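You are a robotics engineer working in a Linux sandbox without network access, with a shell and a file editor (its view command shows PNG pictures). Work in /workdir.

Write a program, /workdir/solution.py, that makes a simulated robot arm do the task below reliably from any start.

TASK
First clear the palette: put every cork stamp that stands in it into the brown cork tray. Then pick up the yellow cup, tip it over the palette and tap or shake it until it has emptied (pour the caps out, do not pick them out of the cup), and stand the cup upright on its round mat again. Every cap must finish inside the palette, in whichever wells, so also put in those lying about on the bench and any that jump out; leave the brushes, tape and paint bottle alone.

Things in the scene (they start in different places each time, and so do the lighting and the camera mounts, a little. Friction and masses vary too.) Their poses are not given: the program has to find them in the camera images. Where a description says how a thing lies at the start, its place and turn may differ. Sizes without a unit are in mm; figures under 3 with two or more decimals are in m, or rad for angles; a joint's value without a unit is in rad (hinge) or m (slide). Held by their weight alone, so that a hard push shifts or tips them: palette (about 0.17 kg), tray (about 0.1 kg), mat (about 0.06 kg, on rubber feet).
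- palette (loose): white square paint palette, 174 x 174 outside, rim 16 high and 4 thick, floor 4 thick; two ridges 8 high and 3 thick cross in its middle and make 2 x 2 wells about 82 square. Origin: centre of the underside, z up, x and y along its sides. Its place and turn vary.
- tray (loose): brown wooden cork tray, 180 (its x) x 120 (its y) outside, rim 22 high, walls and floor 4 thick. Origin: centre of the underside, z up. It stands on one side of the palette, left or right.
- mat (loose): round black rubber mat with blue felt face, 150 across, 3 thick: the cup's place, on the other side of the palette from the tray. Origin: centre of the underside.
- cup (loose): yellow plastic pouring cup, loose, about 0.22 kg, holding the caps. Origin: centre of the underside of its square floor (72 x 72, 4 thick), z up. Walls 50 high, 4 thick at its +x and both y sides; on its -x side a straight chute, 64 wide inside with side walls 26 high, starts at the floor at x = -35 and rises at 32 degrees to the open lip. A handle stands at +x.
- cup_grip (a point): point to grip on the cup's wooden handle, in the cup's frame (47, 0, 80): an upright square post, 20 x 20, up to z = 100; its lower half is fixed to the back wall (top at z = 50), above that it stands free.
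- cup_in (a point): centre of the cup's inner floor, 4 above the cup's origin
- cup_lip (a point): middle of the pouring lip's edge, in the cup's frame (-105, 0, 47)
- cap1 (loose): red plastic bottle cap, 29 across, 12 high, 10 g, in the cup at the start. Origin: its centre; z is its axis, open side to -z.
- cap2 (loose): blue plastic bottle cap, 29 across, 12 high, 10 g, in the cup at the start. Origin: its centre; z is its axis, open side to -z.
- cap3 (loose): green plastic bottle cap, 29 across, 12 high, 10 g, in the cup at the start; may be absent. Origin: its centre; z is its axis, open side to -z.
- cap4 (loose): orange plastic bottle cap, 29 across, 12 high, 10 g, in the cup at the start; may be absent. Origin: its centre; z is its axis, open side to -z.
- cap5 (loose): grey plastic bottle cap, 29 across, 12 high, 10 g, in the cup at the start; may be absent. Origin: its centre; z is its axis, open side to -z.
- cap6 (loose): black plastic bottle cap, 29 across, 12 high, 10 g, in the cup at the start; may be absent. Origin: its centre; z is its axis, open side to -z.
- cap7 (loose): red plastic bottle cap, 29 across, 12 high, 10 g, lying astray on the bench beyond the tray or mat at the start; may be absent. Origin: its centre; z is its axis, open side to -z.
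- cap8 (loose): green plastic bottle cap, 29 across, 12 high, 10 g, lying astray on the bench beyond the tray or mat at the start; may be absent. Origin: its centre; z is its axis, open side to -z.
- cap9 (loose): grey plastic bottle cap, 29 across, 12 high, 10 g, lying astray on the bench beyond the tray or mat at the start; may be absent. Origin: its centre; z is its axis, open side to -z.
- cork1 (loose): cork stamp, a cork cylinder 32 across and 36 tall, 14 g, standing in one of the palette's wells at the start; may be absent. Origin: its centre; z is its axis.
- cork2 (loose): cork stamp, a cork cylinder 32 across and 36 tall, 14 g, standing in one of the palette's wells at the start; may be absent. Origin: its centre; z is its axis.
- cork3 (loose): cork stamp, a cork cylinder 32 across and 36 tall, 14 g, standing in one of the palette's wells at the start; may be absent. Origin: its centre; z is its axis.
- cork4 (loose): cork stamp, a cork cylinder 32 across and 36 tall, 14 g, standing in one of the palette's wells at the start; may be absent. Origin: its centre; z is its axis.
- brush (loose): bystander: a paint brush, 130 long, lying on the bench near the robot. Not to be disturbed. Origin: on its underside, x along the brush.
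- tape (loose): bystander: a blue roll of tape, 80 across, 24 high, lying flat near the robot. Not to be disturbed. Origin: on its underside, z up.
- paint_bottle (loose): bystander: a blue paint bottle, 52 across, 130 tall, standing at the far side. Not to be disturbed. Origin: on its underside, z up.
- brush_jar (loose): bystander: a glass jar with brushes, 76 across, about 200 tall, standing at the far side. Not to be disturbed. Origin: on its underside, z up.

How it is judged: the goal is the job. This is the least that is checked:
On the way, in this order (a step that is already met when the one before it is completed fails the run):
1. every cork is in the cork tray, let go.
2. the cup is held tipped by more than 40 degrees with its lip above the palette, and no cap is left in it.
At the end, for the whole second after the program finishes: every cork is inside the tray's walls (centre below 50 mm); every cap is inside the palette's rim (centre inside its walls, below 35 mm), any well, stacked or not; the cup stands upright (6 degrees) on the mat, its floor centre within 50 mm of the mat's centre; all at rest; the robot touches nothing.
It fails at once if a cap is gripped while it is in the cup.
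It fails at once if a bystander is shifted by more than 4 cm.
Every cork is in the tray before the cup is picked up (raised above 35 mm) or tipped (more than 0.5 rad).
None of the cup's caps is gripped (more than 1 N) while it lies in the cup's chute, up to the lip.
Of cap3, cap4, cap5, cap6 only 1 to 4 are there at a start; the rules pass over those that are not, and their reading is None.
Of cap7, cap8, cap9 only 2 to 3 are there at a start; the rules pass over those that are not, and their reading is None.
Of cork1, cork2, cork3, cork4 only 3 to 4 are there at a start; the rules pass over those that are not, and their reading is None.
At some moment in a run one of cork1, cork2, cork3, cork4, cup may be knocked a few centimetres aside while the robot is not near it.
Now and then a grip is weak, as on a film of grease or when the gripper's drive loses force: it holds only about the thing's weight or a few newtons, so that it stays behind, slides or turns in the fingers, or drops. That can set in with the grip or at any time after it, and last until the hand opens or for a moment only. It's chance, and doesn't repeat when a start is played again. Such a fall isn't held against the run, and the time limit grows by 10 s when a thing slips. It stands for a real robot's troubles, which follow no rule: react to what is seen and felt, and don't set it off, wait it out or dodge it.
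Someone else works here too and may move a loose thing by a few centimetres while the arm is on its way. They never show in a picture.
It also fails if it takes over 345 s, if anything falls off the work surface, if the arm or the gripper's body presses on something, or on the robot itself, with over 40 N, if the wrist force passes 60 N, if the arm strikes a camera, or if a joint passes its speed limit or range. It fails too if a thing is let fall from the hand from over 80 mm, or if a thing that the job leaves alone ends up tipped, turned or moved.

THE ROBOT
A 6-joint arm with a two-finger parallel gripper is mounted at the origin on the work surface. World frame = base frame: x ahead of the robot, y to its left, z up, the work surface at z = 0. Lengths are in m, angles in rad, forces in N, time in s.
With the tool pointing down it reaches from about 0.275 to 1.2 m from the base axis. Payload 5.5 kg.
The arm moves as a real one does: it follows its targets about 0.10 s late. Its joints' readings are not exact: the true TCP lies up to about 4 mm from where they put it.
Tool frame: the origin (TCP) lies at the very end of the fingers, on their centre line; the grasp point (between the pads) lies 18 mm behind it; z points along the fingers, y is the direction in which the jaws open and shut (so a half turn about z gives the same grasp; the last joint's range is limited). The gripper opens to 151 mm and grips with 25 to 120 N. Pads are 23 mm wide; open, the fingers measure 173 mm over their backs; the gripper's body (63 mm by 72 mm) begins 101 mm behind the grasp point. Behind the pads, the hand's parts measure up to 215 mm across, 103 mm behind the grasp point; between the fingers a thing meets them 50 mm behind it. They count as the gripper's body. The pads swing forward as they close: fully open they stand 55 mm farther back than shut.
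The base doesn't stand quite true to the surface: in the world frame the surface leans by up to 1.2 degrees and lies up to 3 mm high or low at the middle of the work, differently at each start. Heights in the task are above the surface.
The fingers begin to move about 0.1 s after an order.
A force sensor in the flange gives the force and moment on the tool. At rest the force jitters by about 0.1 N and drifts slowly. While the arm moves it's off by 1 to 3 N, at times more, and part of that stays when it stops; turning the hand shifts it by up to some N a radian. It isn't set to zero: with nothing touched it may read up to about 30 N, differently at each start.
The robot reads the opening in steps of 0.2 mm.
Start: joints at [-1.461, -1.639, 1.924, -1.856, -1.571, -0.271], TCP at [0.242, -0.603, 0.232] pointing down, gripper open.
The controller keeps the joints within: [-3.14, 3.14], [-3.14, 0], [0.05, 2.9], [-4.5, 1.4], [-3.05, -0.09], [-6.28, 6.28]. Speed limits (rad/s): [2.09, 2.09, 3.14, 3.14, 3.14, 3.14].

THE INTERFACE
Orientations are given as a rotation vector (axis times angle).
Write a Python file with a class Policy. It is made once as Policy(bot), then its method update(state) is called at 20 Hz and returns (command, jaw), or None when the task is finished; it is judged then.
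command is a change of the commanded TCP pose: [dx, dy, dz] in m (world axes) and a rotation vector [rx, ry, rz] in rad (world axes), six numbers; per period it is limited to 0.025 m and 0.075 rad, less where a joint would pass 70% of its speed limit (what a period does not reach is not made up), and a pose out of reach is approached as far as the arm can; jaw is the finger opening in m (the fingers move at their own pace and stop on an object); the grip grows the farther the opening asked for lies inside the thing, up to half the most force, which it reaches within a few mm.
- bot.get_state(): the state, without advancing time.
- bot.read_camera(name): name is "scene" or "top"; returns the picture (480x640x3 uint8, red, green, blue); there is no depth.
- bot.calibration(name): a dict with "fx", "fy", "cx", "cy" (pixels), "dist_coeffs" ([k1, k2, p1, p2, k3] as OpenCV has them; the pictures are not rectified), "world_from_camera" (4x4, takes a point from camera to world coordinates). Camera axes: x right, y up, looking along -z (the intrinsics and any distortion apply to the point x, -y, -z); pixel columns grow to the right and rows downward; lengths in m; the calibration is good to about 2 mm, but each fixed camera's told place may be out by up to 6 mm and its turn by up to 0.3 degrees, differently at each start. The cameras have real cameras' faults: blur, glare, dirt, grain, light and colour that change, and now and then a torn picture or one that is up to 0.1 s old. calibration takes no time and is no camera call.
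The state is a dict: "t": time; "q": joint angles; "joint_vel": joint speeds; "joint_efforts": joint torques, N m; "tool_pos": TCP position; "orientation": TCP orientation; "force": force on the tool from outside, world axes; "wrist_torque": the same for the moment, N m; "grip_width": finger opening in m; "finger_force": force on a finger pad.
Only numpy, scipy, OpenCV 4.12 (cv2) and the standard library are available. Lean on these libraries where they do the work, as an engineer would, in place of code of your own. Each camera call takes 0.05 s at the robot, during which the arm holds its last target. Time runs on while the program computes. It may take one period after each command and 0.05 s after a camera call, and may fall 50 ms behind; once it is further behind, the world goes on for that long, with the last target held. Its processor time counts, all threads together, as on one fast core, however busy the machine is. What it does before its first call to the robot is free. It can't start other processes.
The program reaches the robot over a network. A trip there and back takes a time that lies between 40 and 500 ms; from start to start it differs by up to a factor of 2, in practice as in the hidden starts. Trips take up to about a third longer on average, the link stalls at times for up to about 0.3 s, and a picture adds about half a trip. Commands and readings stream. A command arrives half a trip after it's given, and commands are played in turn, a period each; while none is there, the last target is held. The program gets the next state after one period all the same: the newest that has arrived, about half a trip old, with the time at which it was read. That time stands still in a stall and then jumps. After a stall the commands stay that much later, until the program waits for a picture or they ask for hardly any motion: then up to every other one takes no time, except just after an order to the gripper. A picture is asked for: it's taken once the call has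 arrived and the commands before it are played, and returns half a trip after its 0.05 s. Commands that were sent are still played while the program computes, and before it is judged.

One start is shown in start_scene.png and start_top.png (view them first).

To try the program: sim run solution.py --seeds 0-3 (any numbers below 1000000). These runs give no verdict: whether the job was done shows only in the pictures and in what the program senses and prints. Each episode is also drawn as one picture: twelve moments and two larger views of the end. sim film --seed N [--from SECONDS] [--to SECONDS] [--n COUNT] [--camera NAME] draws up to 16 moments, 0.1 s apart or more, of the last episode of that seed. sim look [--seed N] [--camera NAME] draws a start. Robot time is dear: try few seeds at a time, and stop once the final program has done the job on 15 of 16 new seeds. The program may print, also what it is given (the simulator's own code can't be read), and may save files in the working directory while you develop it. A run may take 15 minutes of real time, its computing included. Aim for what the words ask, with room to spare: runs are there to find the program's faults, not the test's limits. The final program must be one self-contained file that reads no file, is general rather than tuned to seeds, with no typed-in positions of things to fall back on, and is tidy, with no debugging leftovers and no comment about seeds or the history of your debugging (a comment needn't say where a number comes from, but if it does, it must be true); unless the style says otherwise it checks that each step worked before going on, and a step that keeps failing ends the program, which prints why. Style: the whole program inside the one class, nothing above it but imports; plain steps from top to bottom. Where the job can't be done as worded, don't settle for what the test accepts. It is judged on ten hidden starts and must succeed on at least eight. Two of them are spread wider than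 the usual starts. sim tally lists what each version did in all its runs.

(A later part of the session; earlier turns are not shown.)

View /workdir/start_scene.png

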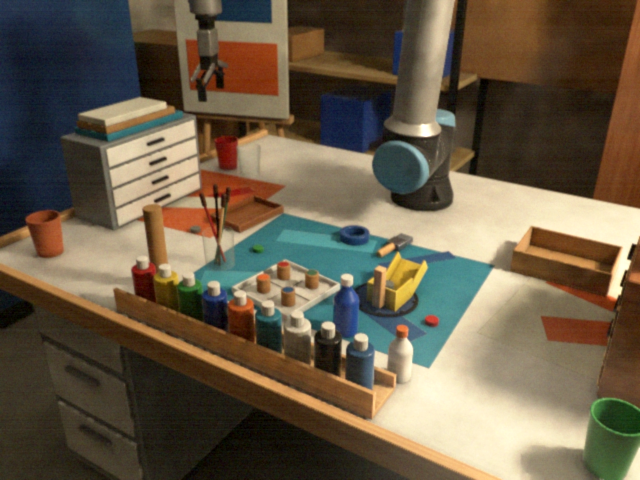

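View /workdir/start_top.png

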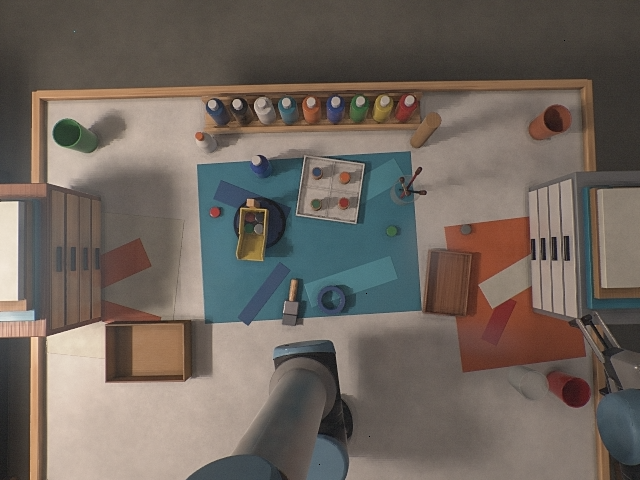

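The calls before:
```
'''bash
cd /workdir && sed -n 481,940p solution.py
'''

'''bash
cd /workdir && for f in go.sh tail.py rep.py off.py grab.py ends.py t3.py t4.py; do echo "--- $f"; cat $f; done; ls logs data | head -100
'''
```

```text
            if self.state["force"][2] > rest + 4.0 or (bare and self.state["finger_force"] > 1.0):
                yield self.command(np.r_[pose[:2], height + 0.002 * bare, pose[3:]])
                return height
            if height < depth + 0.0004 or not (bare or self.holding()):
                return None
            pose[2] = max(depth, min(pose[2], height - lead))
            yield self.command(pose)
        raise RuntimeError("the arm does not follow")

    def loosen(self, width, give):
        """Ease the grip so that the held thing slides in it rather than load the wrist."""
        excess = self.state["finger_force"] - self.LIGHT_GRIP
        self.jaw = min(self.state["grip_width"] + give * excess - 0.0001, width - 0.0005)

    def trajectory(self, waypoints, speed=0.35, turn_rate=1.3):
        """One pose per period through the waypoints, smoothed and within the joints' speeds."""
        corners = [self.pose, *waypoints]
        path = np.vstack([np.linspace(a, b, 15) for a, b in zip(corners, corners[1:])])
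        steps = np.diff(path, axis=0)
        joint_steps = abs(np.diff(self.joints(path)[0], axis=0)) / [1.2, 1.2, 1.8, 1.8, 1.8, 1.8]
        durations = np.max([np.linalg.norm(steps[:, :3], axis=1) / speed, abs(steps[:, 2]) / 0.17,
                            np.linalg.norm(steps[:, 3:], axis=1) / turn_rate,
                            joint_steps.max(axis=1)], axis=0)
        times = np.r_[0, np.cumsum(durations + 1e-9)]
        ticks = np.arange(-2, times[-1] / self.PERIOD + 4) * self.PERIOD
        poses = np.column_stack([np.interp(ticks, times, column) for column in path.T])
        return ndimage.convolve1d(poses, np.array([1, 2, 3, 3, 3, 2, 1]) / 15, 0, mode="nearest")

    def travel(self, goal, load=None, speed=0.35):
        yield from self.follow(self.route(goal, load, speed))

    def route(self, goal, load, speed):
        """Up, across and down to the goal by the lowest route that clears everything."""
        start, goal = self.pose, np.array(goal, float)
        lowest = 0.06 if load is None else 0.035 - (load[:, 2] - load[:, 3]).min()
        routes = []
        for rise, pull in ((0, 0), (0.02, 0), (0, 0.08), (0.04, 0), (0.02, 0.16), (0.08, 0),
                           (0.04, 0.24), (0.09, 0.16), (0.19, 0)):
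            across = np.linspace(start, goal, 7)
            across[:, 2] = np.maximum(across[:, 2], lowest + rise)
            across[0, 2] = max(across[0, 2], start[2] + 0.025 * (start[2] < 0.15))
            across[-1, 2] = max(across[-1, 2], goal[2] + 0.025 * (load is None))
            radius = np.linalg.norm(across[1:-1, :2], axis=1, keepdims=True)
            across[1:-1, :2] *= np.maximum(radius - pull, 0.34) / radius
            poses = self.trajectory([*across, goal], speed)
            under_way = np.min([np.linalg.norm(poses[:, :2] - end[:2], axis=1)
                                + 0.1 * abs(poses[:, 3] - end[3]) for end in (start, goal)], 0)
            room = self.clearance(poses, load) + np.maximum(0.03 - under_way, 0)
            routes.append((room.min(), poses))
            if room.min() > (0.018 if load is None else 0.012):
                break
        return max(routes, key=lambda route: route[0])[1]

    @staticmethod
    def joints(poses):
        """Joint angles for hand poses (the last roughly), and the forearm's reach from the base."""
        shoulder, upper, fore, offset, wrist, tool = 0.1807, 0.6127, 0.5716, 0.1742, 0.1199, 0.399
        up = Rotation.from_euler("ZYX", poses[:, 3:]).apply([0, 0, 1])
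        x, y, z = (poses[:, :3] + tool * up).T
        reach = np.sqrt(np.maximum(x * x + y * y - offset ** 2, 1e-6))
        q1 = np.arctan2(y, x) - np.arctan2(offset, reach)
        pitch = np.arctan2(-up[:, 0] * np.cos(q1) - up[:, 1] * np.sin(q1), up[:, 2])
        reach, z = reach - wrist * np.cos(pitch), z - shoulder - wrist * np.sin(pitch)
        q3 = np.arccos(np.clip((reach ** 2 + z ** 2 - upper ** 2 - fore ** 2) / (2 * upper * fore),
                               -1, 1))
        q2 = -np.arctan2(z, reach) - np.arctan2(fore * np.sin(q3), upper + fore * np.cos(q3))
        q5 = -np.arccos(up[:, 0] * np.sin(q1) - up[:, 1] * np.cos(q1))
        q4 = -np.pi / 2 - pitch - q2 - q3
        return np.c_[q1, q2, q3, q4, q5, q1 - poses[:, 3] - np.pi / 2], reach

    def obstacles(self):
        """Everything known on the bench, as upright cylinders (x, y, radius, height)."""
        posts = [[*self.bottle[:2], 0.027, 0.132], [*self.jar, 0.042, 0.11],
                 [*self.tape[:2], 0.041, 0.025]]
        posts += [[*piece["at"], piece["width"] / 2, piece["top"]]
                  for piece in self.corks + self.caps]
        for place, outline in ((self.palette, self.palette_outline), (self.tray, self.tray_outline)):
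            rim = outline[::3, 0]
            posts += [[*at, 0.003, rim[0, 2]] for at in self.placed(place, rim[:, :2] * 0.98)]
        if self.cup is not None:
            parts = np.array([[0.047, 0, 0.015, 0.104], [0, 0, 0.051, 0.054],
                              [-0.05, 0, 0.04, 0.06], [-0.085, 0, 0.044, 0.073]])
            posts += list(np.c_[self.placed(self.cup, parts[:, :2]), parts[:, 2:]])
        return np.array(posts)

    def clearance(self, poses, load=None, jaw=None, tall_only=False):
        """For each pose, the least gap from the hand and its load, as balls, to any obstacle."""
        half = (self.jaw if jaw is None else jaw) / 2
        back = self.setback(2 * half)
        balls = [[side * (half + 0.005), y, back + z, 0.006] for side in (-1, 1)
                 for y in (-0.006, 0.006) for z in (0.005, 0.022)]
        balls += [[side * (half + 0.011), 0, z, 0.019] for side in (-1, 1) for z in (0.058, 0.09)]
        balls += [[0, 0, z, 0.042] for z in (0.145, 0.185, 0.225, 0.265)]
        balls += [[0, 0, z, 0.062] for z in (0.33, 0.40)]
        balls = np.array(balls if load is None else balls + list(load))
        turns = Rotation.from_euler("ZYX", poses[:, 3:]).as_matrix()
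        x, y, z = np.einsum("pij,bj->ipb", turns, balls[:, :3]) + poses.T[:3, :, None]
        posts = self.obstacles()
        near = np.hypot(posts[:, 0] - x.mean(1, keepdims=True), posts[:, 1] - y.mean(1, keepdims=True))
        posts = posts[(near.min(axis=0) < 0.35) & (posts[:, 3] > 0.03 * tall_only)]
        aside = np.hypot(x[..., None] - posts[:, 0], y[..., None] - posts[:, 1]) - posts[:, 2]
        above = z[..., None] - posts[:, 3]
        gaps = np.where((aside > 0) & (above > 0), np.hypot(aside, above), np.maximum(aside, above))
        # The brushes fan out above the jar, and the work area is fenced in by furniture.
        fan = np.interp(z, [0.08, 0.19], [0.036, 0.06])
        brushes = np.maximum(np.hypot(x - self.jar[0], y - self.jar[1]) - fan, z - 0.21)
        far, side = self.WORK_CENTRE + self.WORK_REACH
        rack, drawers = np.maximum(far - 0.02 - x, z - 0.2), np.maximum(side + 0.02 - abs(y), z - 0.35)
        nearest = np.min([gaps.min(axis=2, initial=1), brushes, rack, drawers], axis=0)
        return (nearest - balls[:, 3]).min(axis=1)

    # ---------------------------------------------------------------- finding things

    def find_things(self):
        self.take_picture()
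        self.locate_containers()
        far_side = self.WORK_CENTRE + [0.21, 0]
        self.bottle = self.find_bottle(far_side)
        near_side = self.WORK_CENTRE - [0.17, 0]
        self.tape = self.match(self.tape_outline, near_side, (0.14, 0.32), [0])[0]
        # The glass hardly shows; the jar is where the thin dark brush handles cross.
        thin = cv2.morphologyEx(self.colours[..., 1], cv2.MORPH_BLACKHAT, np.ones((9, 9), np.uint8))
        thin *= ~self.inside(self.palette, self.grid, 0.097) & ~self.in_tray(self.grid, 0.02)
        thin *= np.linalg.norm(self.grid - self.bottle[:2], axis=2) > 0.06
        thin *= (abs(self.grid - far_side) < (0.105, 0.28)).all(axis=2)
        crossing = cv2.GaussianBlur(np.minimum(thin, 0.5), (0, 0), 9)
        self.jar = self.raised(self.grid.reshape(-1, 2)[crossing.argmax()], 0.08)
        self.remember_map()
        self.stand_yaw = self.cup[2]
        self.locate_pieces()

    def find_bottle(self, far_side):
        """The best bottle outline that has a colourless top on a blue body."""
        def merit(found):
            place, score = found
            top = self.sample(self.tints, self.cells(place[:2], 0.13))[0]
            body = self.sample(self.tints, self.cells(place[:2], 0.03))[0]
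            return score - np.linalg.norm(top) + min(body[2] - body[1], 0.3)
        return max(self.peaks(self.bottle_outline, far_side, (0.1, 0.28), 0.15), key=merit)[0]

    def look(self, load=None):
        yield from self.travel([*self.LOOK_POINT, 0, 0, 0], load)
        yield from self.follow([self.pose] * 2)
        try:
            self.take_picture()
            self.locate_containers()
        except RuntimeError:
            self.take_picture()
            self.locate_containers()
        self.locate_pieces()

    def locate_containers(self):
        whole = np.radians(np.arange(-180, 180, 4.0))
        self.palette = self.track("palette", self.palette_outline, self.palette, 0.45,
                                  lambda: (self.WORK_CENTRE, (0.24, 0.32), whole[34:57]))
        self.tray = self.track("tray", self.tray_outline, self.tray, 0.36,
                               lambda: (self.WORK_CENTRE, (0.26, 0.53), whole[23:68]))
        floor = self.inside(self.palette, self.grid, 0.08)
        self.tints = self.chroma(self.colours - np.percentile(self.colours[floor], 70, axis=0))
        self.cup = self.track("cup", self.cup_outline, self.cup, 0.36,
                              lambda: (self.yellowest_spot(), 0.08, whole))
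        self.mat = self.track("mat", self.mat_outline, self.mat, 0.25,
                              lambda: (self.cup[:2], 0.12, [0]))

    def track(self, name, outline, place, least, wide_search):
        """Find a thing where it was last seen, or failing that in a wider search."""
        if place is not None:
            yaws = place[2] + np.linspace(-0.35, 0.35, 9)
            found, score = self.match(outline, place[:2], 0.075, yaws)
            if score > least:
                return found
        found, score = self.match(outline, *wide_search())
        if score < 0.75 * least:
            raise RuntimeError(f"cannot see the {name}")
        return found

    def yellowest_spot(self):
        red, green, blue = np.moveaxis(self.tints, 2, 0)
        yellow = np.clip(green - blue - 2.5 * abs(red - green - 0.08), 0, 0.5)
        yellow *= (abs(self.grid - self.WORK_CENTRE) < self.WORK_REACH).all(axis=2)
        return self.raised(self.grid.reshape(-1, 2)[cv2.blur(yellow, (45, 45)).argmax()], 0.03)

    def cup_is_empty(self):
        """True if nothing but yellow shows through the cup's mouth and on its chute."""
        x, y = np.mgrid[-0.09:0.0261:0.002, -0.024:0.0241:0.002]
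        spots = self.placed(self.cup, np.c_[x.ravel(), y.ravel()])
        heights = np.interp(x.ravel(), [-0.105, -0.035, -0.03], [0.052, 0.03, 0.045])
        red, green, blue = self.sample(self.tints, self.cells(spots, heights[:, None])).T
        yellowness, hue = green - blue, np.arctan2(red - green, green - blue)
        yellow = np.percentile(yellowness, 75)
        yellow_hue = np.median(hue[yellowness >= yellow])
        foreign = (yellowness < 0.25 * yellow) | (abs(hue - yellow_hue) > 0.5)
        return ndimage.uniform_filter(1.0 * foreign.reshape(x.shape), 6, mode="constant").max() < 0.6

    def locate_pieces(self):
        """Find corks and caps: round outlines, and patches of a colour that was not there."""
        change = self.details(self.colours - self.earlier_colours)
        stain = np.linalg.norm(self.chroma(change), axis=2)
        floor = self.inside(self.palette, self.grid, 0.081)
        stain[self.inside(self.palette, self.grid, 0.092)] = 0
        stain[floor] = np.linalg.norm(self.details(self.tints * floor[..., None])[floor], axis=1)
        novelty = cv2.blur(stain + 0.3 * abs(change.mean(axis=2)), (7, 7))
        tinted = cv2.blur(stain * floor, (9, 9))
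        expect_cork = not self.corks_cleared
        self.corks, self.caps = [], []
        for at, roundness in self.find_discs():
            cell = self.cells(at, self.CAP_HEIGHT)
            seen = self.MAP_CORNER + self.CELL * cell
            novel = self.sample(novelty, cell)[0] > 0.12
            plain = roundness > 0.55 and at[0] < self.WORK_CENTRE[0] + 0.26
            if expect_cork and novel and roundness < 0.62 and self.corky(seen, 0.005):
                self.add_lying(seen, least=0.42)
            if self.inside(self.palette, at, 0.086):
                tint = self.sample(tinted, cell)[0]
                on_rim = not self.inside(self.palette, at, 0.076)
                round_enough = roundness > (0.58 if expect_cork or on_rim else 0.45)
                if round_enough or (tint > 0.05 and not on_rim):
                    self.add_upright(expect_cork, seen, tint > 0.09 or roundness > 0.62)
            elif self.in_tray(at):
                spot = self.local(self.tray, self.raised(seen, 0.04))
                known = any(np.linalg.norm(spot - other) < 0.017 for other in self.stowed)
                new = novel and roundness > 0.6 and self.is_new(self.disc_outline, np.r_[at, 0])
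                if new or (known and roundness > 0.42):
                    self.add_upright(known or expect_cork, seen, known)
            elif not self.hidden(seen):
                new = (novel and roundness > 0.42 and self.is_new(self.disc_outline, np.r_[at, 0])
                       and not self.shows_cup(self.earlier_cup, seen, 0.01))
                if new or (plain and np.linalg.norm(self.raised(seen, 0.1) - self.jar) > 0.045):
                    # Before the pour a newcomer is a cork, until the fingers prove it too low.
                    self.add_upright(new and expect_cork and self.missed(at) < 2, seen, plain)
        patches = stain > 0.16 if expect_cork else stain + 0.3 * abs(change.mean(axis=2)) > 0.25
        labels = ndimage.label(ndimage.binary_opening(patches, np.ones((4, 4))))[0]
        for label, box in enumerate(ndimage.find_objects(labels), 1):
            patch = self.grid[box][labels[box] == label]
            if 50 < len(patch) < 500:
                self.add_lying(patch.mean(axis=0))

    def remember_map(self):
        """Keep the present map, to tell later what has changed."""
        self.earlier_colours, self.earlier_edges, self.earlier_cup = self.colours, self.edges, self.cup

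    def is_new(self, outline, place):
        """True if the outline shows clearly better now than in the earlier picture."""
        then = self.agreement(outline, place, self.earlier_edges).mean()
        return self.agreement(outline, place).mean() > then + 0.17

    def corky(self, seen, radius):
        """True if the colour of cork shows on a good part of a circle about this spot."""
        angles = np.linspace(0, 2 * np.pi, 24, endpoint=False)
        circle = seen + radius * np.c_[np.cos(angles), np.sin(angles)]
        red, green, blue = self.sample(self.tints, self.cells(circle, 0)).T
        return np.mean((abs(red - green - 0.27) < 0.2) & (abs(green - blue - 0.3) < 0.22)) > 0.3

    def ground(self, at):
        """The height of what a piece at this place rests on, or its fingers might come down on."""
        if self.inside(self.palette, at, 0.098) or self.in_tray(at):
            return self.FLOOR
        return self.MAT_HEIGHT * (np.linalg.norm(at - self.mat[:2]) < 0.11)

    def add_upright(self, is_cork, seen, sure):
        """Note a standing cork or a flat cap; `hold` is the height for the fingertips."""
        base = self.ground(seen)
        top = base + (self.CORK_HEIGHT if is_cork else self.CAP_HEIGHT)
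        hold = base + (0.020 if is_cork else 0.003)
        self.add(is_cork, sure, at=self.raised(seen, top), seen=seen, yaw=None,
                 base=base, top=top, hold=hold)

    def add_lying(self, seen, least=0.33):
        """Note a patch of new colour as a cork or cap on its side, if it has such an outline."""
        if (self.hidden(seen) or self.in_tray(seen, 0.015)
                or any(self.shows_cup(cup, seen, 0.015) for cup in (self.cup, self.earlier_cup))
                or (abs(seen - self.WORK_CENTRE) > self.WORK_REACH).any()
                or abs(np.linalg.norm(seen - self.mat[:2]) - 0.07) < 0.012):
            return
        in_palette = self.inside(self.palette, seen, 0.083)
        is_cork = self.corky(seen, 0.008) and not (in_palette and self.corks_cleared)
        if not is_cork and (in_palette or not self.corks_cleared):
            return
        outline = self.lying_cork_outline if is_cork else self.edge_on_cap_outline
        place, score = self.match(outline, self.raised(seen, 0.016), 0.01,
                                  np.radians(np.arange(-90, 90, 10.0)))
        if score > least and (in_palette or self.is_new(outline, place)):
            base = self.ground(seen)
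            top = base + (self.CORK_WIDTH if is_cork else self.CAP_WIDTH)
            self.add(is_cork, in_palette, at=place[:2], seen=seen, yaw=place[2],
                     base=base, top=top, hold=0.018 if in_palette else base + 0.011)

    def add(self, is_cork, sure, **piece):
        """Keep a piece, unless it is one already noted or a doubtful one twice not found by hand."""
        apart = 0.031 if is_cork else 0.025
        noted = self.corks + self.caps
        if any(np.linalg.norm(piece["seen"] - other["seen"]) < apart for other in noted):
            return
        if sure or self.missed(piece["at"]) < 2:
            piece.update(kind="cork" if is_cork else "cap",
                         width=self.CORK_WIDTH if is_cork else self.CAP_WIDTH)
            (self.corks if is_cork else self.caps).append(piece)

    def hidden(self, seen):
        """True if this spot of the map shows part of the cup, the bottle, the jar or the tape."""
        rounds = ((self.bottle[:2], 0.028, 0), (self.bottle[:2], 0.028, 0.13),
                  (self.jar, 0.04, 0), (self.tape[:2], 0.04, 0.012))
        return self.shows_cup(self.cup, seen, 0.004) or any(
            np.linalg.norm(self.raised(seen, z) - at) < radius for at, radius, z in rounds)

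    def shows_cup(self, cup, seen, margin):
        """True if a cup standing at this place covers this spot of the map."""
        body, handle = ((-0.034, 0), (0.07, 0.036)), ((0.047, 0), (0.012, 0.012))
        parts = (body, 0.015), (body, 0.045), (handle, 0.05), (handle, 0.1)
        return any((abs(self.local(cup, self.raised(seen, z)) - centre) - margin < half).all()
                   for (centre, half), z in parts)

    def bare_spots(self):
        """The corners of the largest triangle of spots that are clear of everything."""
        blank = ndimage.distance_transform_edt(self.clutter < 0.22) * self.CELL
        free = (blank > 0.012) & (abs(self.grid - self.WORK_CENTRE) < (0.17, 0.33)).all(axis=2)
        free &= ~self.inside(self.palette, self.grid, 0.13) & ~self.in_tray(self.grid, 0.055)
        free &= np.linalg.norm(self.grid - self.mat[:2], axis=2) > 0.135
        spots = self.grid[::6, ::6][free[::6, ::6]]
        spots = spots[self.clearance(np.c_[spots, np.zeros((len(spots), 4))]) > 0.028]
        if len(spots) < 3:
            raise RuntimeError("no bare spots on the bench")
        hull = cv2.convexHull(np.float32(spots))[:, 0]
        corners = max(itertools.combinations(hull, 3), key=lambda abc: cv2.contourArea(np.array(abc)))
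        return sorted(np.float64(corners), key=lambda spot: spot[1])

    def inside(self, place, at, half):
        return (abs(self.local(place, at)) < half).all(axis=-1)

    def in_tray(self, at, beyond=-0.008):
        return self.inside(self.tray, at, np.array([0.09, 0.06]) + beyond)

    @staticmethod
    def placed(place, points):
        cos, sin = np.cos(place[2]), np.sin(place[2])
        return points @ np.array([[cos, sin], [-sin, cos]]) + place[:2]

    @staticmethod
    def local(place, points):
        cos, sin = np.cos(place[2]), np.sin(place[2])
        return (points - place[:2]) @ np.array([[cos, -sin], [sin, cos]])

    # ---------------------------------------------------------------- pictures

    def make_map_lookup(self):
        """For each cell of the map, its pixel in the top picture."""
        camera = self.camera
        points = np.dstack([self.grid, self.plane[0] + self.grid @ self.plane[1:]])
        points = (points - self.eye) @ camera["world_from_camera"][:3, :3] * [1, -1, -1]
        matrix = np.array([[camera["fx"], 0, camera["cx"]], [0, camera["fy"], camera["cy"]], [0, 0, 1]])
        pixels = cv2.projectPoints(points.reshape(-1, 3), np.zeros(3), np.zeros(3), matrix,
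                                   np.asarray(camera["dist_coeffs"]))[0]
        self.pixels = np.float32(pixels.reshape(*self.MAP_SHAPE, 2))

    def make_outlines(self):
        """The edges of each thing as short segments in its own frame; paths are in mm."""
        def outline(*paths):
            segments = []
            for path in paths:
                for a, b in zip(np.array(path), np.array(path)[1:]):
                    points = np.linspace(a, b, 1 + max(1, round(np.linalg.norm(b - a) / 3)))
                    segments += zip(points, points[1:])
            return np.array(segments) / 1000

        def ring(radius, z, count):
            return [(radius * np.cos(a), radius * np.sin(a), z)
                    for a in np.linspace(0, 2 * np.pi, count + 1)]

        def box(x, y, z, shift=0):
            return [(shift + i * x, j * y, z) for i, j in ((1, 1), (-1, 1), (-1, -1), (1, -1), (1, 1))]

        self.palette_outline = outline(box(87, 87, 16))
        self.tray_outline = outline(box(90, 60, 22))
        self.mat_outline = outline(ring(75, 3, 60))
        self.bottle_outline = outline(ring(12, 130, 20), ring(26, 85, 30))
        self.tape_outline = outline(ring(40, 24, 48), ring(26, 24, 32))
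        self.disc_outline = outline(ring(14.5, 12, 32))
        self.lying_cork_outline = outline(box(18, 16, 18))
        self.edge_on_cap_outline = outline(box(14.5, 6, 18))
        self.cup_outline = outline(
            [(-36, 36, 53), (36, 36, 53), (36, -36, 53), (-36, -36, 53)],
            [(-36, 36, 29), (-91, 36, 72), (-105, 36, 50), (-105, -36, 50), (-91, -36, 72),
             (-36, -36, 29)],
            box(10, 10, 103, shift=47))
        balls = [[x, y, z, 0.012] for y in (-0.026, 0, 0.026) for x, z in (
            (0.026, 0.012), (0, 0.012), (-0.03, 0.012), (-0.06, 0.03), (-0.095, 0.052), (0.026, 0.04))]
        self.cup_balls = np.array(balls + [[0.047, 0, 0.014, 0.014]]) - np.r_[self.CUP_HOLD, 0]

    def take_picture(self):
        """The median of three frames, which rejects a torn one and calms the grain."""
        self.picture = np.float32(np.median([self.bot.read_camera("top") for _ in range(3)], axis=0))
        self.make_map()

    def make_map(self):
        """Make the map's log colours and its edges, each edge a vector at twice its angle."""
        picture = cv2.remap(self.picture, self.pixels, None, cv2.INTER_CUBIC)
        picture = cv2.GaussianBlur(picture, (0, 0), 0.8)
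        self.colours = np.log(np.clip(picture, 0, 255) + 20)
        vivid = self.colours + 2 * self.chroma(self.colours)
        gx, gy = cv2.Sobel(vivid, -1, 0, 1, scale=1 / 8), cv2.Sobel(vivid, -1, 1, 0, scale=1 / 8)
        xx, yy, xy = (gx * gx).sum(axis=2), (gy * gy).sum(axis=2), (gx * gy).sum(axis=2)
        energy = xx + yy
        noise = 0.002 + 3 * np.median(energy)
        scale = energy + noise + 0.5 * cv2.GaussianBlur(energy, (0, 0), 2)
        self.edges = np.dstack([xx - yy, 2 * xy]) / scale[..., None]
        self.clutter = cv2.blur(energy / (energy + 2 * noise), (9, 9))

    @staticmethod
    def chroma(colours):
        return colours - colours.mean(axis=-1, keepdims=True)

    def details(self, image):
        """An image less its local median, which takes out glare and changes of lighting."""
        coarse = ndimage.median_filter(image[4::8, 4::8], (7, 7, 1))
        return cv2.blur(image - cv2.resize(coarse, self.MAP_SHAPE[::-1]), (3, 3))

    def cells(self, at, height):
        """The map cell in which a point at this height shows."""
        seen = self.eye[:2] + (at - self.eye[:2]) * self.eye[2] / (self.eye[2] - height)
        return (seen - self.MAP_CORNER) / self.CELL

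    def raised(self, seen, height):
        """Where a point at this height is, given where it shows on the map."""
        return seen + (self.eye[:2] - seen) * height / self.eye[2]

    @staticmethod
    def sample(image, cells):
        where = np.float32(np.reshape(cells, (1, -1, 2))[..., ::-1]).copy()
        return cv2.remap(image, where, None, cv2.INTER_LINEAR)[0]

    def drawn(self, outline, place):
        """The cells of an outline's segments, and the edge vectors to be expected there."""
        ends = self.cells(self.placed(place, outline[..., :2]), outline[..., 2:])
        dx, dy = (ends[:, 1] - ends[:, 0]).T
        angle = 2 * np.arctan2(dx, -dy)
        return ends.mean(axis=1), np.c_[np.cos(angle), np.sin(angle)]

    def agreement(self, outline, place, edges=None):
        cells, expected = self.drawn(outline, place)
        return (self.sample(self.edges if edges is None else edges, cells) * expected).sum(axis=1)

    def polish(self, outline, place):
        simplex = place + np.vstack([np.zeros(3), np.diag([0.002, 0.002, 0.03])])
        best = optimize.minimize(lambda p: -self.agreement(outline, p).mean(), place,
                                 method="Nelder-Mead",
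                                 options=dict(initial_simplex=simplex, xatol=1e-3, fatol=2e-3))
        return best.x, -best.fun

    def slide(self, outline, centre, reach, yaw):
        """Scores of an outline slid about a centre, and a function from their index to a place."""
        cells, expected = self.drawn(outline, np.r_[centre, yaw])
        cells = np.rint(cells).astype(int)
        corner = cells.min(axis=0)
        template = np.zeros((*(cells.max(axis=0) - corner + 1), 2), np.float32)
        np.add.at(template, tuple((cells - corner).T), expected / len(cells))
        margin = np.rint(np.broadcast_to(reach, 2) / self.CELL).astype(int)
        crop = np.c_[np.eye(2), (margin - corner)[::-1]]
        window = cv2.warpAffine(self.edges, crop, (template.shape[:2] + 2 * margin)[::-1],
                                flags=cv2.INTER_NEAREST)
        step = self.CELL * (1 - outline[..., 2].mean() / self.eye[2])
```

```text
--- go.sh
cat solution.py tail.py > dev.py; sim run dev.py --seeds $1 > last.txt; grep -v "take at\|delivered\|look:\|printed" last.txt
--- tail.py

import pickle as _pk, time as _tm
_P=Policy
class _Bot:
    def __init__(s,b): s.b=b; s.frames=[]
    def calibration(s,n): return s.b.calibration(n)
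    def get_state(s): return s.b.get_state()
    def read_camera(s,n):
        f=s.b.read_camera(n); s.frames.append(f); return f
class Policy(_P):
    def __init__(s,bot):
        s.L=[];s.looks=[];s.notes=[]; super().__init__(_Bot(bot)); s.name='/workdir/logs/%d.pkl'%(abs(s.eye[0])*1e6)
    def save(s): _pk.dump(dict(L=s.L,looks=s.looks,cal={n:s.bot.calibration(n) for n in('top','scene')},notes=s.notes),open(s.name,'wb'))
    def update(s,st):
        s.L.append(np.r_[st['t'],s.to_map(st['tool_pos']),s.pose,st['force'],st['finger_force'],st['grip_width'],s.jaw,st['wrist_torque'],st['q']])
        if len(s.L)==1: print(s.name)
        r=super().update(st)
        if r is None: print('plane',s.plane.round(4),'bias',s.bias.round(4)); s.save()
        return r
    def locate_pieces(s):
        super().locate_pieces()
        s.looks.append(dict(t=s.state['t'],frames=s.bot.frames,**{k:getattr(s,k) for k in('palette','tray','cup','mat','bottle','tape','jar','plane','poured','corks_cleared')},corks=list(s.corks),caps=list(s.caps),stowed=list(s.stowed))); s.bot.frames=[]
        s.foreign=0 if s.cup_is_empty() else 1
        s.report('look: corks %d/%d caps %d/%d cupfill %.2f bias %s'%(len(s.corks_to_move()),len(s.corks),sum(not s.inside(s.palette,c['at'],.081) for c in s.caps),len(s.caps),s.foreign,(s.bias*1000).round(1)))
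        _pk.dump(dict(L=s.L),open(s.name+'.part','wb'))
    def take(s,g,top,w,gv):
        r=yield from super().take(g,top,w,gv); s.report('  take at %s -> w %.1f ff %.0f'%(g.round(3),1e3*s.state['grip_width'],s.state['finger_force'])); return r
    def report(s,x):
        if 'delivered' in x or 'set down' in x: x+=' ff %.0f'%s.state['finger_force']
        super().report(x)
--- rep.py
# replay the looks of a logged run through the current perception
import pickle,sys,cv2,numpy as np
from off import *
def replay(name):
    D=pickle.load(open(f'logs/{name}.pkl','rb')); st=pickle.load(open('data/s0.pkl','rb'))['state']
    b=Bot(dict(cal=D['cal'],state=st)); p=Policy(b)
    for i,l in enumerate(D['looks']):
        b.d['top']=l['frames']
        if i==0: p.find_things(); yield i,l,p; continue
        if i==1: p.plane=l['plane']; p.make_map_lookup(); p.make_map(); p.remember_map()
        if l.get('corks_cleared',l['poured']) and not p.corks_cleared: p.remember_map(); p.corks_cleared=True
        p.poured=l['poured']; p.stowed=l['stowed']; p.take_picture()
        p.locate_containers(); p.locate_pieces(); yield i,l,p
if __name__=='__main__':
    want=[int(a) for a in sys.argv[2:]];T=[]
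    for i,l,p in replay(sys.argv[1]):
        print(i,round(l['t'],1),'cup',p.cup,'mat',p.mat[:2],'tray',p.tray,'pal',p.palette,len(p.corks),len(p.caps))
        if i in want: T.append(draw(p,1.7))
    T+=[T[0]*0]*(len(T)%2)
    cv2.imwrite('pics/a.png',np.vstack([np.hstack(T[i:i+2]) for i in range(0,len(T),2)]))
--- off.py
import pickle,sys,time,cv2,numpy as np
from solution import Policy
np.set_printoptions(legacy='1.25',precision=3,suppress=True)
class Bot:
    def __init__(s,d): s.d=d;s.i=0
    def calibration(s,n): return s.d['cal'][n]
    def get_state(s): return s.d['state']
    def read_camera(s,n): s.i+=1; return s.d[n][s.i%len(s.d[n])]
def draw(p,k=2,extra=()):
    v=cv2.resize(np.clip(np.exp(p.colours)-20,0,255)[:,:,::-1].astype(np.uint8),None,fx=k,fy=k)
    for m,x,col in[(p.palette_outline,p.palette,(0,0,255)),(p.tray_outline,p.tray,(0,255,0)),(p.cup_outline,p.cup,(255,0,255)),(p.mat_outline,p.mat,(0,255,255)),(p.bottle_outline,p.bottle,(0,255,0))]:
        if x is not None:
          for i,j in p.drawn(m,x)[0]: cv2.circle(v,(int(k*(j+.5)),int(k*(i+.5))),0,col)
    def c(xy,r,col,t=1):
        i,j=(xy-p.MAP_CORNER)/p.CELL; cv2.circle(v,(int(k*(j+.5)),int(k*(i+.5))),int(r/p.CELL*k),col,t)
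    c(p.jar,.038,(0,0,255))
    for q in p.corks: c(q['seen'],.021,(0,0,255) if q['yaw'] is None else (255,0,255),2)
    for q in p.caps: c(q['seen'],.021,(0,255,255) if q['yaw'] is None else (255,0,255),2)
    for e in extra: c(e,.006,(0,0,0),-1)
    return v[int(50*k):int(385*k),int(70*k):int(630*k)][::-1,::-1].copy()
if __name__=='__main__':
  tiles=[]
  for k in range(16):
    p=Policy(Bot(pickle.load(open(f'data/s{k}.pkl','rb'))));t=time.process_time();p.find_things();t1=time.process_time();p.jaw=0
    sp=[p.bare_spot(p.WORK_CENTRE+o) for o in((0.08, -0.24), (0.08, 0.24), (-0.14, 0.0))]
    t2=time.process_time();p.take_picture();p.locate_containers();p.locate_pieces();t3=time.process_time()
    tiles.append(draw(p,1.1,sp)); p.jaw=.058; g=[p.choose_grasp({**c}) for c in p.caps];t4=time.process_time()
    e=p.cup_is_empty(); p.cup=None;p.jaw=.02;p.target[3]=0; y=p.choose_pouring_yaw(); P=np.array([p.pouring_pose(y,d) for d in(0,40,78)])
    print(k,len(p.corks),len(p.caps),e,'lean',[x[5] for x in g],'pal',p.palette,'pour',round(np.degrees(y)),p.joints(P)[0][-1,2:5],p.joints(P)[1][-1].round(2),p.clearance(P,p.cup_balls,tall_only=True).min().round(3),np.diff([t,t1,t2,t3,t4,time.process_time()]).round(1))
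  cv2.imwrite('pics/a.png',np.vstack([np.hstack(tiles[i:i+4]) for i in(0,4,8,12)]))
  log,pics=pickle.load(open('exp1.pkl','rb'));p.state=pics['tilt'][2];print(p.state['q'],p.joints(np.r_[p.state['tool_pos'],p.measured_angles()][None]))
--- grab.py
import numpy as np, cv2, pickle, time, os
class Policy:
    def __init__(s,bot):
        s.bot=bot
        d={'cal':{n:bot.calibration(n) for n in('top','scene')},'top':[],'scene':[],'t':[]}
        d['state']=bot.get_state()
        for i in range(5):
            for n in('top','scene'):
                d[n].append(bot.read_camera(n)); d['t'].append(bot.get_state()['t'])
        k=len(os.listdir('/workdir/data'))
        pickle.dump(d,open('/workdir/data/%d_%d.pkl'%(time.time()*1000,os.getpid()),'wb'))

    def update(s,st): return None
--- ends.py
import cv2,sys,glob,os,numpy as np
T=[]
for s in sys.argv[1:]:
    f=max(glob.glob(f'pics/film_*_{s}.png'),key=os.path.getmtime);im=cv2.imread(f)[675:]
    a=cv2.resize(im[90:350,100:510],None,fx=2.3,fy=2.3,interpolation=cv2.INTER_CUBIC);cv2.putText(a,s,(5,25),0,1,(0,0,255),2);T.append(a)
T+=[T[0]*0]*(len(T)%2);cv2.imwrite('pics/a.png',np.vstack([np.hstack(T[i:i+2]) for i in range(0,len(T),2)]))
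--- t3.py
from rep import *
import solution,itertools
src=open('solution.py').read()
truth={}
for floor,viv,loc in [(0.004,1,.5),(0.0015,1,.5),(0.0005,1,.5),(0.0015,2,.5),(0.0005,2,.5),(0.0015,3,.5),(0.0015,2,.2),(0.0005,2,1)]:
    ns={};exec(src.replace('0.004 + 3 *',f'{floor} + 3 *').replace('self.colours + self.chroma',f'self.colours + {viv}*self.chroma').replace('+ 0.5 * cv2.G',f'+ {loc} * cv2.G'),ns)
    pt,pf,bt,bf=[],[],[],[]
    for k,(nc,ns_) in enumerate(zip([4,4,3,3,3,4,3,3,3,4,4,3,4,3,3,4],[2,2,2,2,3,3,3,2,3,3,2,3,2,3,3,3])):
        p=ns['Policy'].__new__(ns['Policy'])
        if k not in truth: truth[k]=Policy(Bot(pickle.load(open(f'data/s{k}.pkl','rb'))));truth[k].find_things()
        p.__dict__=dict(truth[k].__dict__); p.take_picture()
        d=[(a,r) for a,r in p.find_discs() if not p.hidden(p.MAP_CORNER+p.CELL*p.cells(a,.012)) and a[0]<.78]
        P=[r for a,r in d if p.inside(p.palette,a,.086)]+[0,0];Bn=[r for a,r in d if not p.inside(p.palette,a,.086)]
        pt+=P[:nc];pf+=P[nc:];bt+=Bn[:ns_];bf+=Bn[ns_:]
    print(floor,viv,loc,'pal',np.sort(pt)[:4],np.sort(pf)[-3:],'bench',np.sort(bt)[:4],np.sort(bf)[-3:])
T=[]
for k,p in truth.items():
  if k in(0,1,10,7):
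    i,j=p.cells(p.palette[:2],.01).astype(int)
    T.append(np.vstack([cv2.resize(x[i-55:i+55,j-55:j+55][::-1,::-1],None,fx=4,fy=4,interpolation=cv2.INTER_CUBIC) for x in((np.exp(p.colours)-20)[:,:,::-1],128+500*p.tints[:,:,::-1])]))
cv2.imwrite('pics/a.png',np.hstack(T).clip(0,255).astype(np.uint8))
--- t4.py
from rep import *
import glob
C=[];PT=[]
def go(k,p):
    fl=p.inside(p.palette,p.grid,.081); t=cv2.blur(np.linalg.norm(p.details(p.tints*fl[...,None]),axis=2)*fl,(9,9))
    white=np.percentile(p.colours[fl].mean(1),70)
    for a,r in p.find_discs():
        c=p.cells(a,.012)
        if p.inside(p.palette,a,.086): PT.append(p.sample(t,c)[0]);continue
        if p.hidden(p.MAP_CORNER+p.CELL*c) or a[0]>.78 or p.in_tray(a): continue
        if .46<r<.8:
            i,j=c.astype(int); v=cv2.resize((np.exp(p.colours)-20)[i-20:i+20,j-20:j+20][::-1,::-1,::-1].clip(0,255).astype(np.uint8),(160,160),interpolation=cv2.INTER_CUBIC)
            tt=p.tints[i-3:i+4,j-3:j+4].mean((0,1))
            cv2.putText(v,'%s %.2f'%(k,r),(2,14),0,.5,(0,0,255),1);cv2.putText(v,'%.2f %.2f %.2f'%(tt[0]-tt[1],tt[1]-tt[2],p.colours[i,j].mean()-white),(2,154),0,.5,(0,0,255),1);C.append((r,v))
for k in range(16):
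    p=Policy(Bot(pickle.load(open(f'data/s{k}.pkl','rb'))));p.find_things();go(k,p);print(k,len(p.corks),len(p.caps),end='; ')
print(np.sort(PT)[-66:-48])
C=[v for r,v in sorted(C,key=lambda x:-x[0])][:40];C+=[C[0]*0]*(-len(C)%10)
cv2.imwrite('pics/a.png',np.vstack([np.hstack(C[i:i+10]) for i in range(0,len(C),10)]))
data:
s0.pkl
s1.pkl
s10.pkl
s11.pkl
s12.pkl
s13.pkl
s14.pkl
s15.pkl
s2.pkl
s3.pkl
s4.pkl
s5.pkl
s6.pkl
s7.pkl
s8.pkl
s9.pkl

logs:
421334.pkl
421334.pkl.part
433259.pkl
433259.pkl.part
435811.pkl
438952.pkl
438952.pkl.part
439403.pkl
439403.pkl.part
443033.pkl
444917.pkl
444917.pkl.part
446103.pkl
446103.pkl.part
446376.pkl
451618.pkl
453895.pkl
453895.pkl.part
455743.pkl
455743.pkl.part
456456.pkl
460400.pkl
460400.pkl.part
463020.pkl
463020.pkl.part
476496.pkl
476496.pkl.part
484707.pkl
484707.pkl.part
489739.pkl
489739.pkl.part
490637.pkl
490637.pkl.part
```

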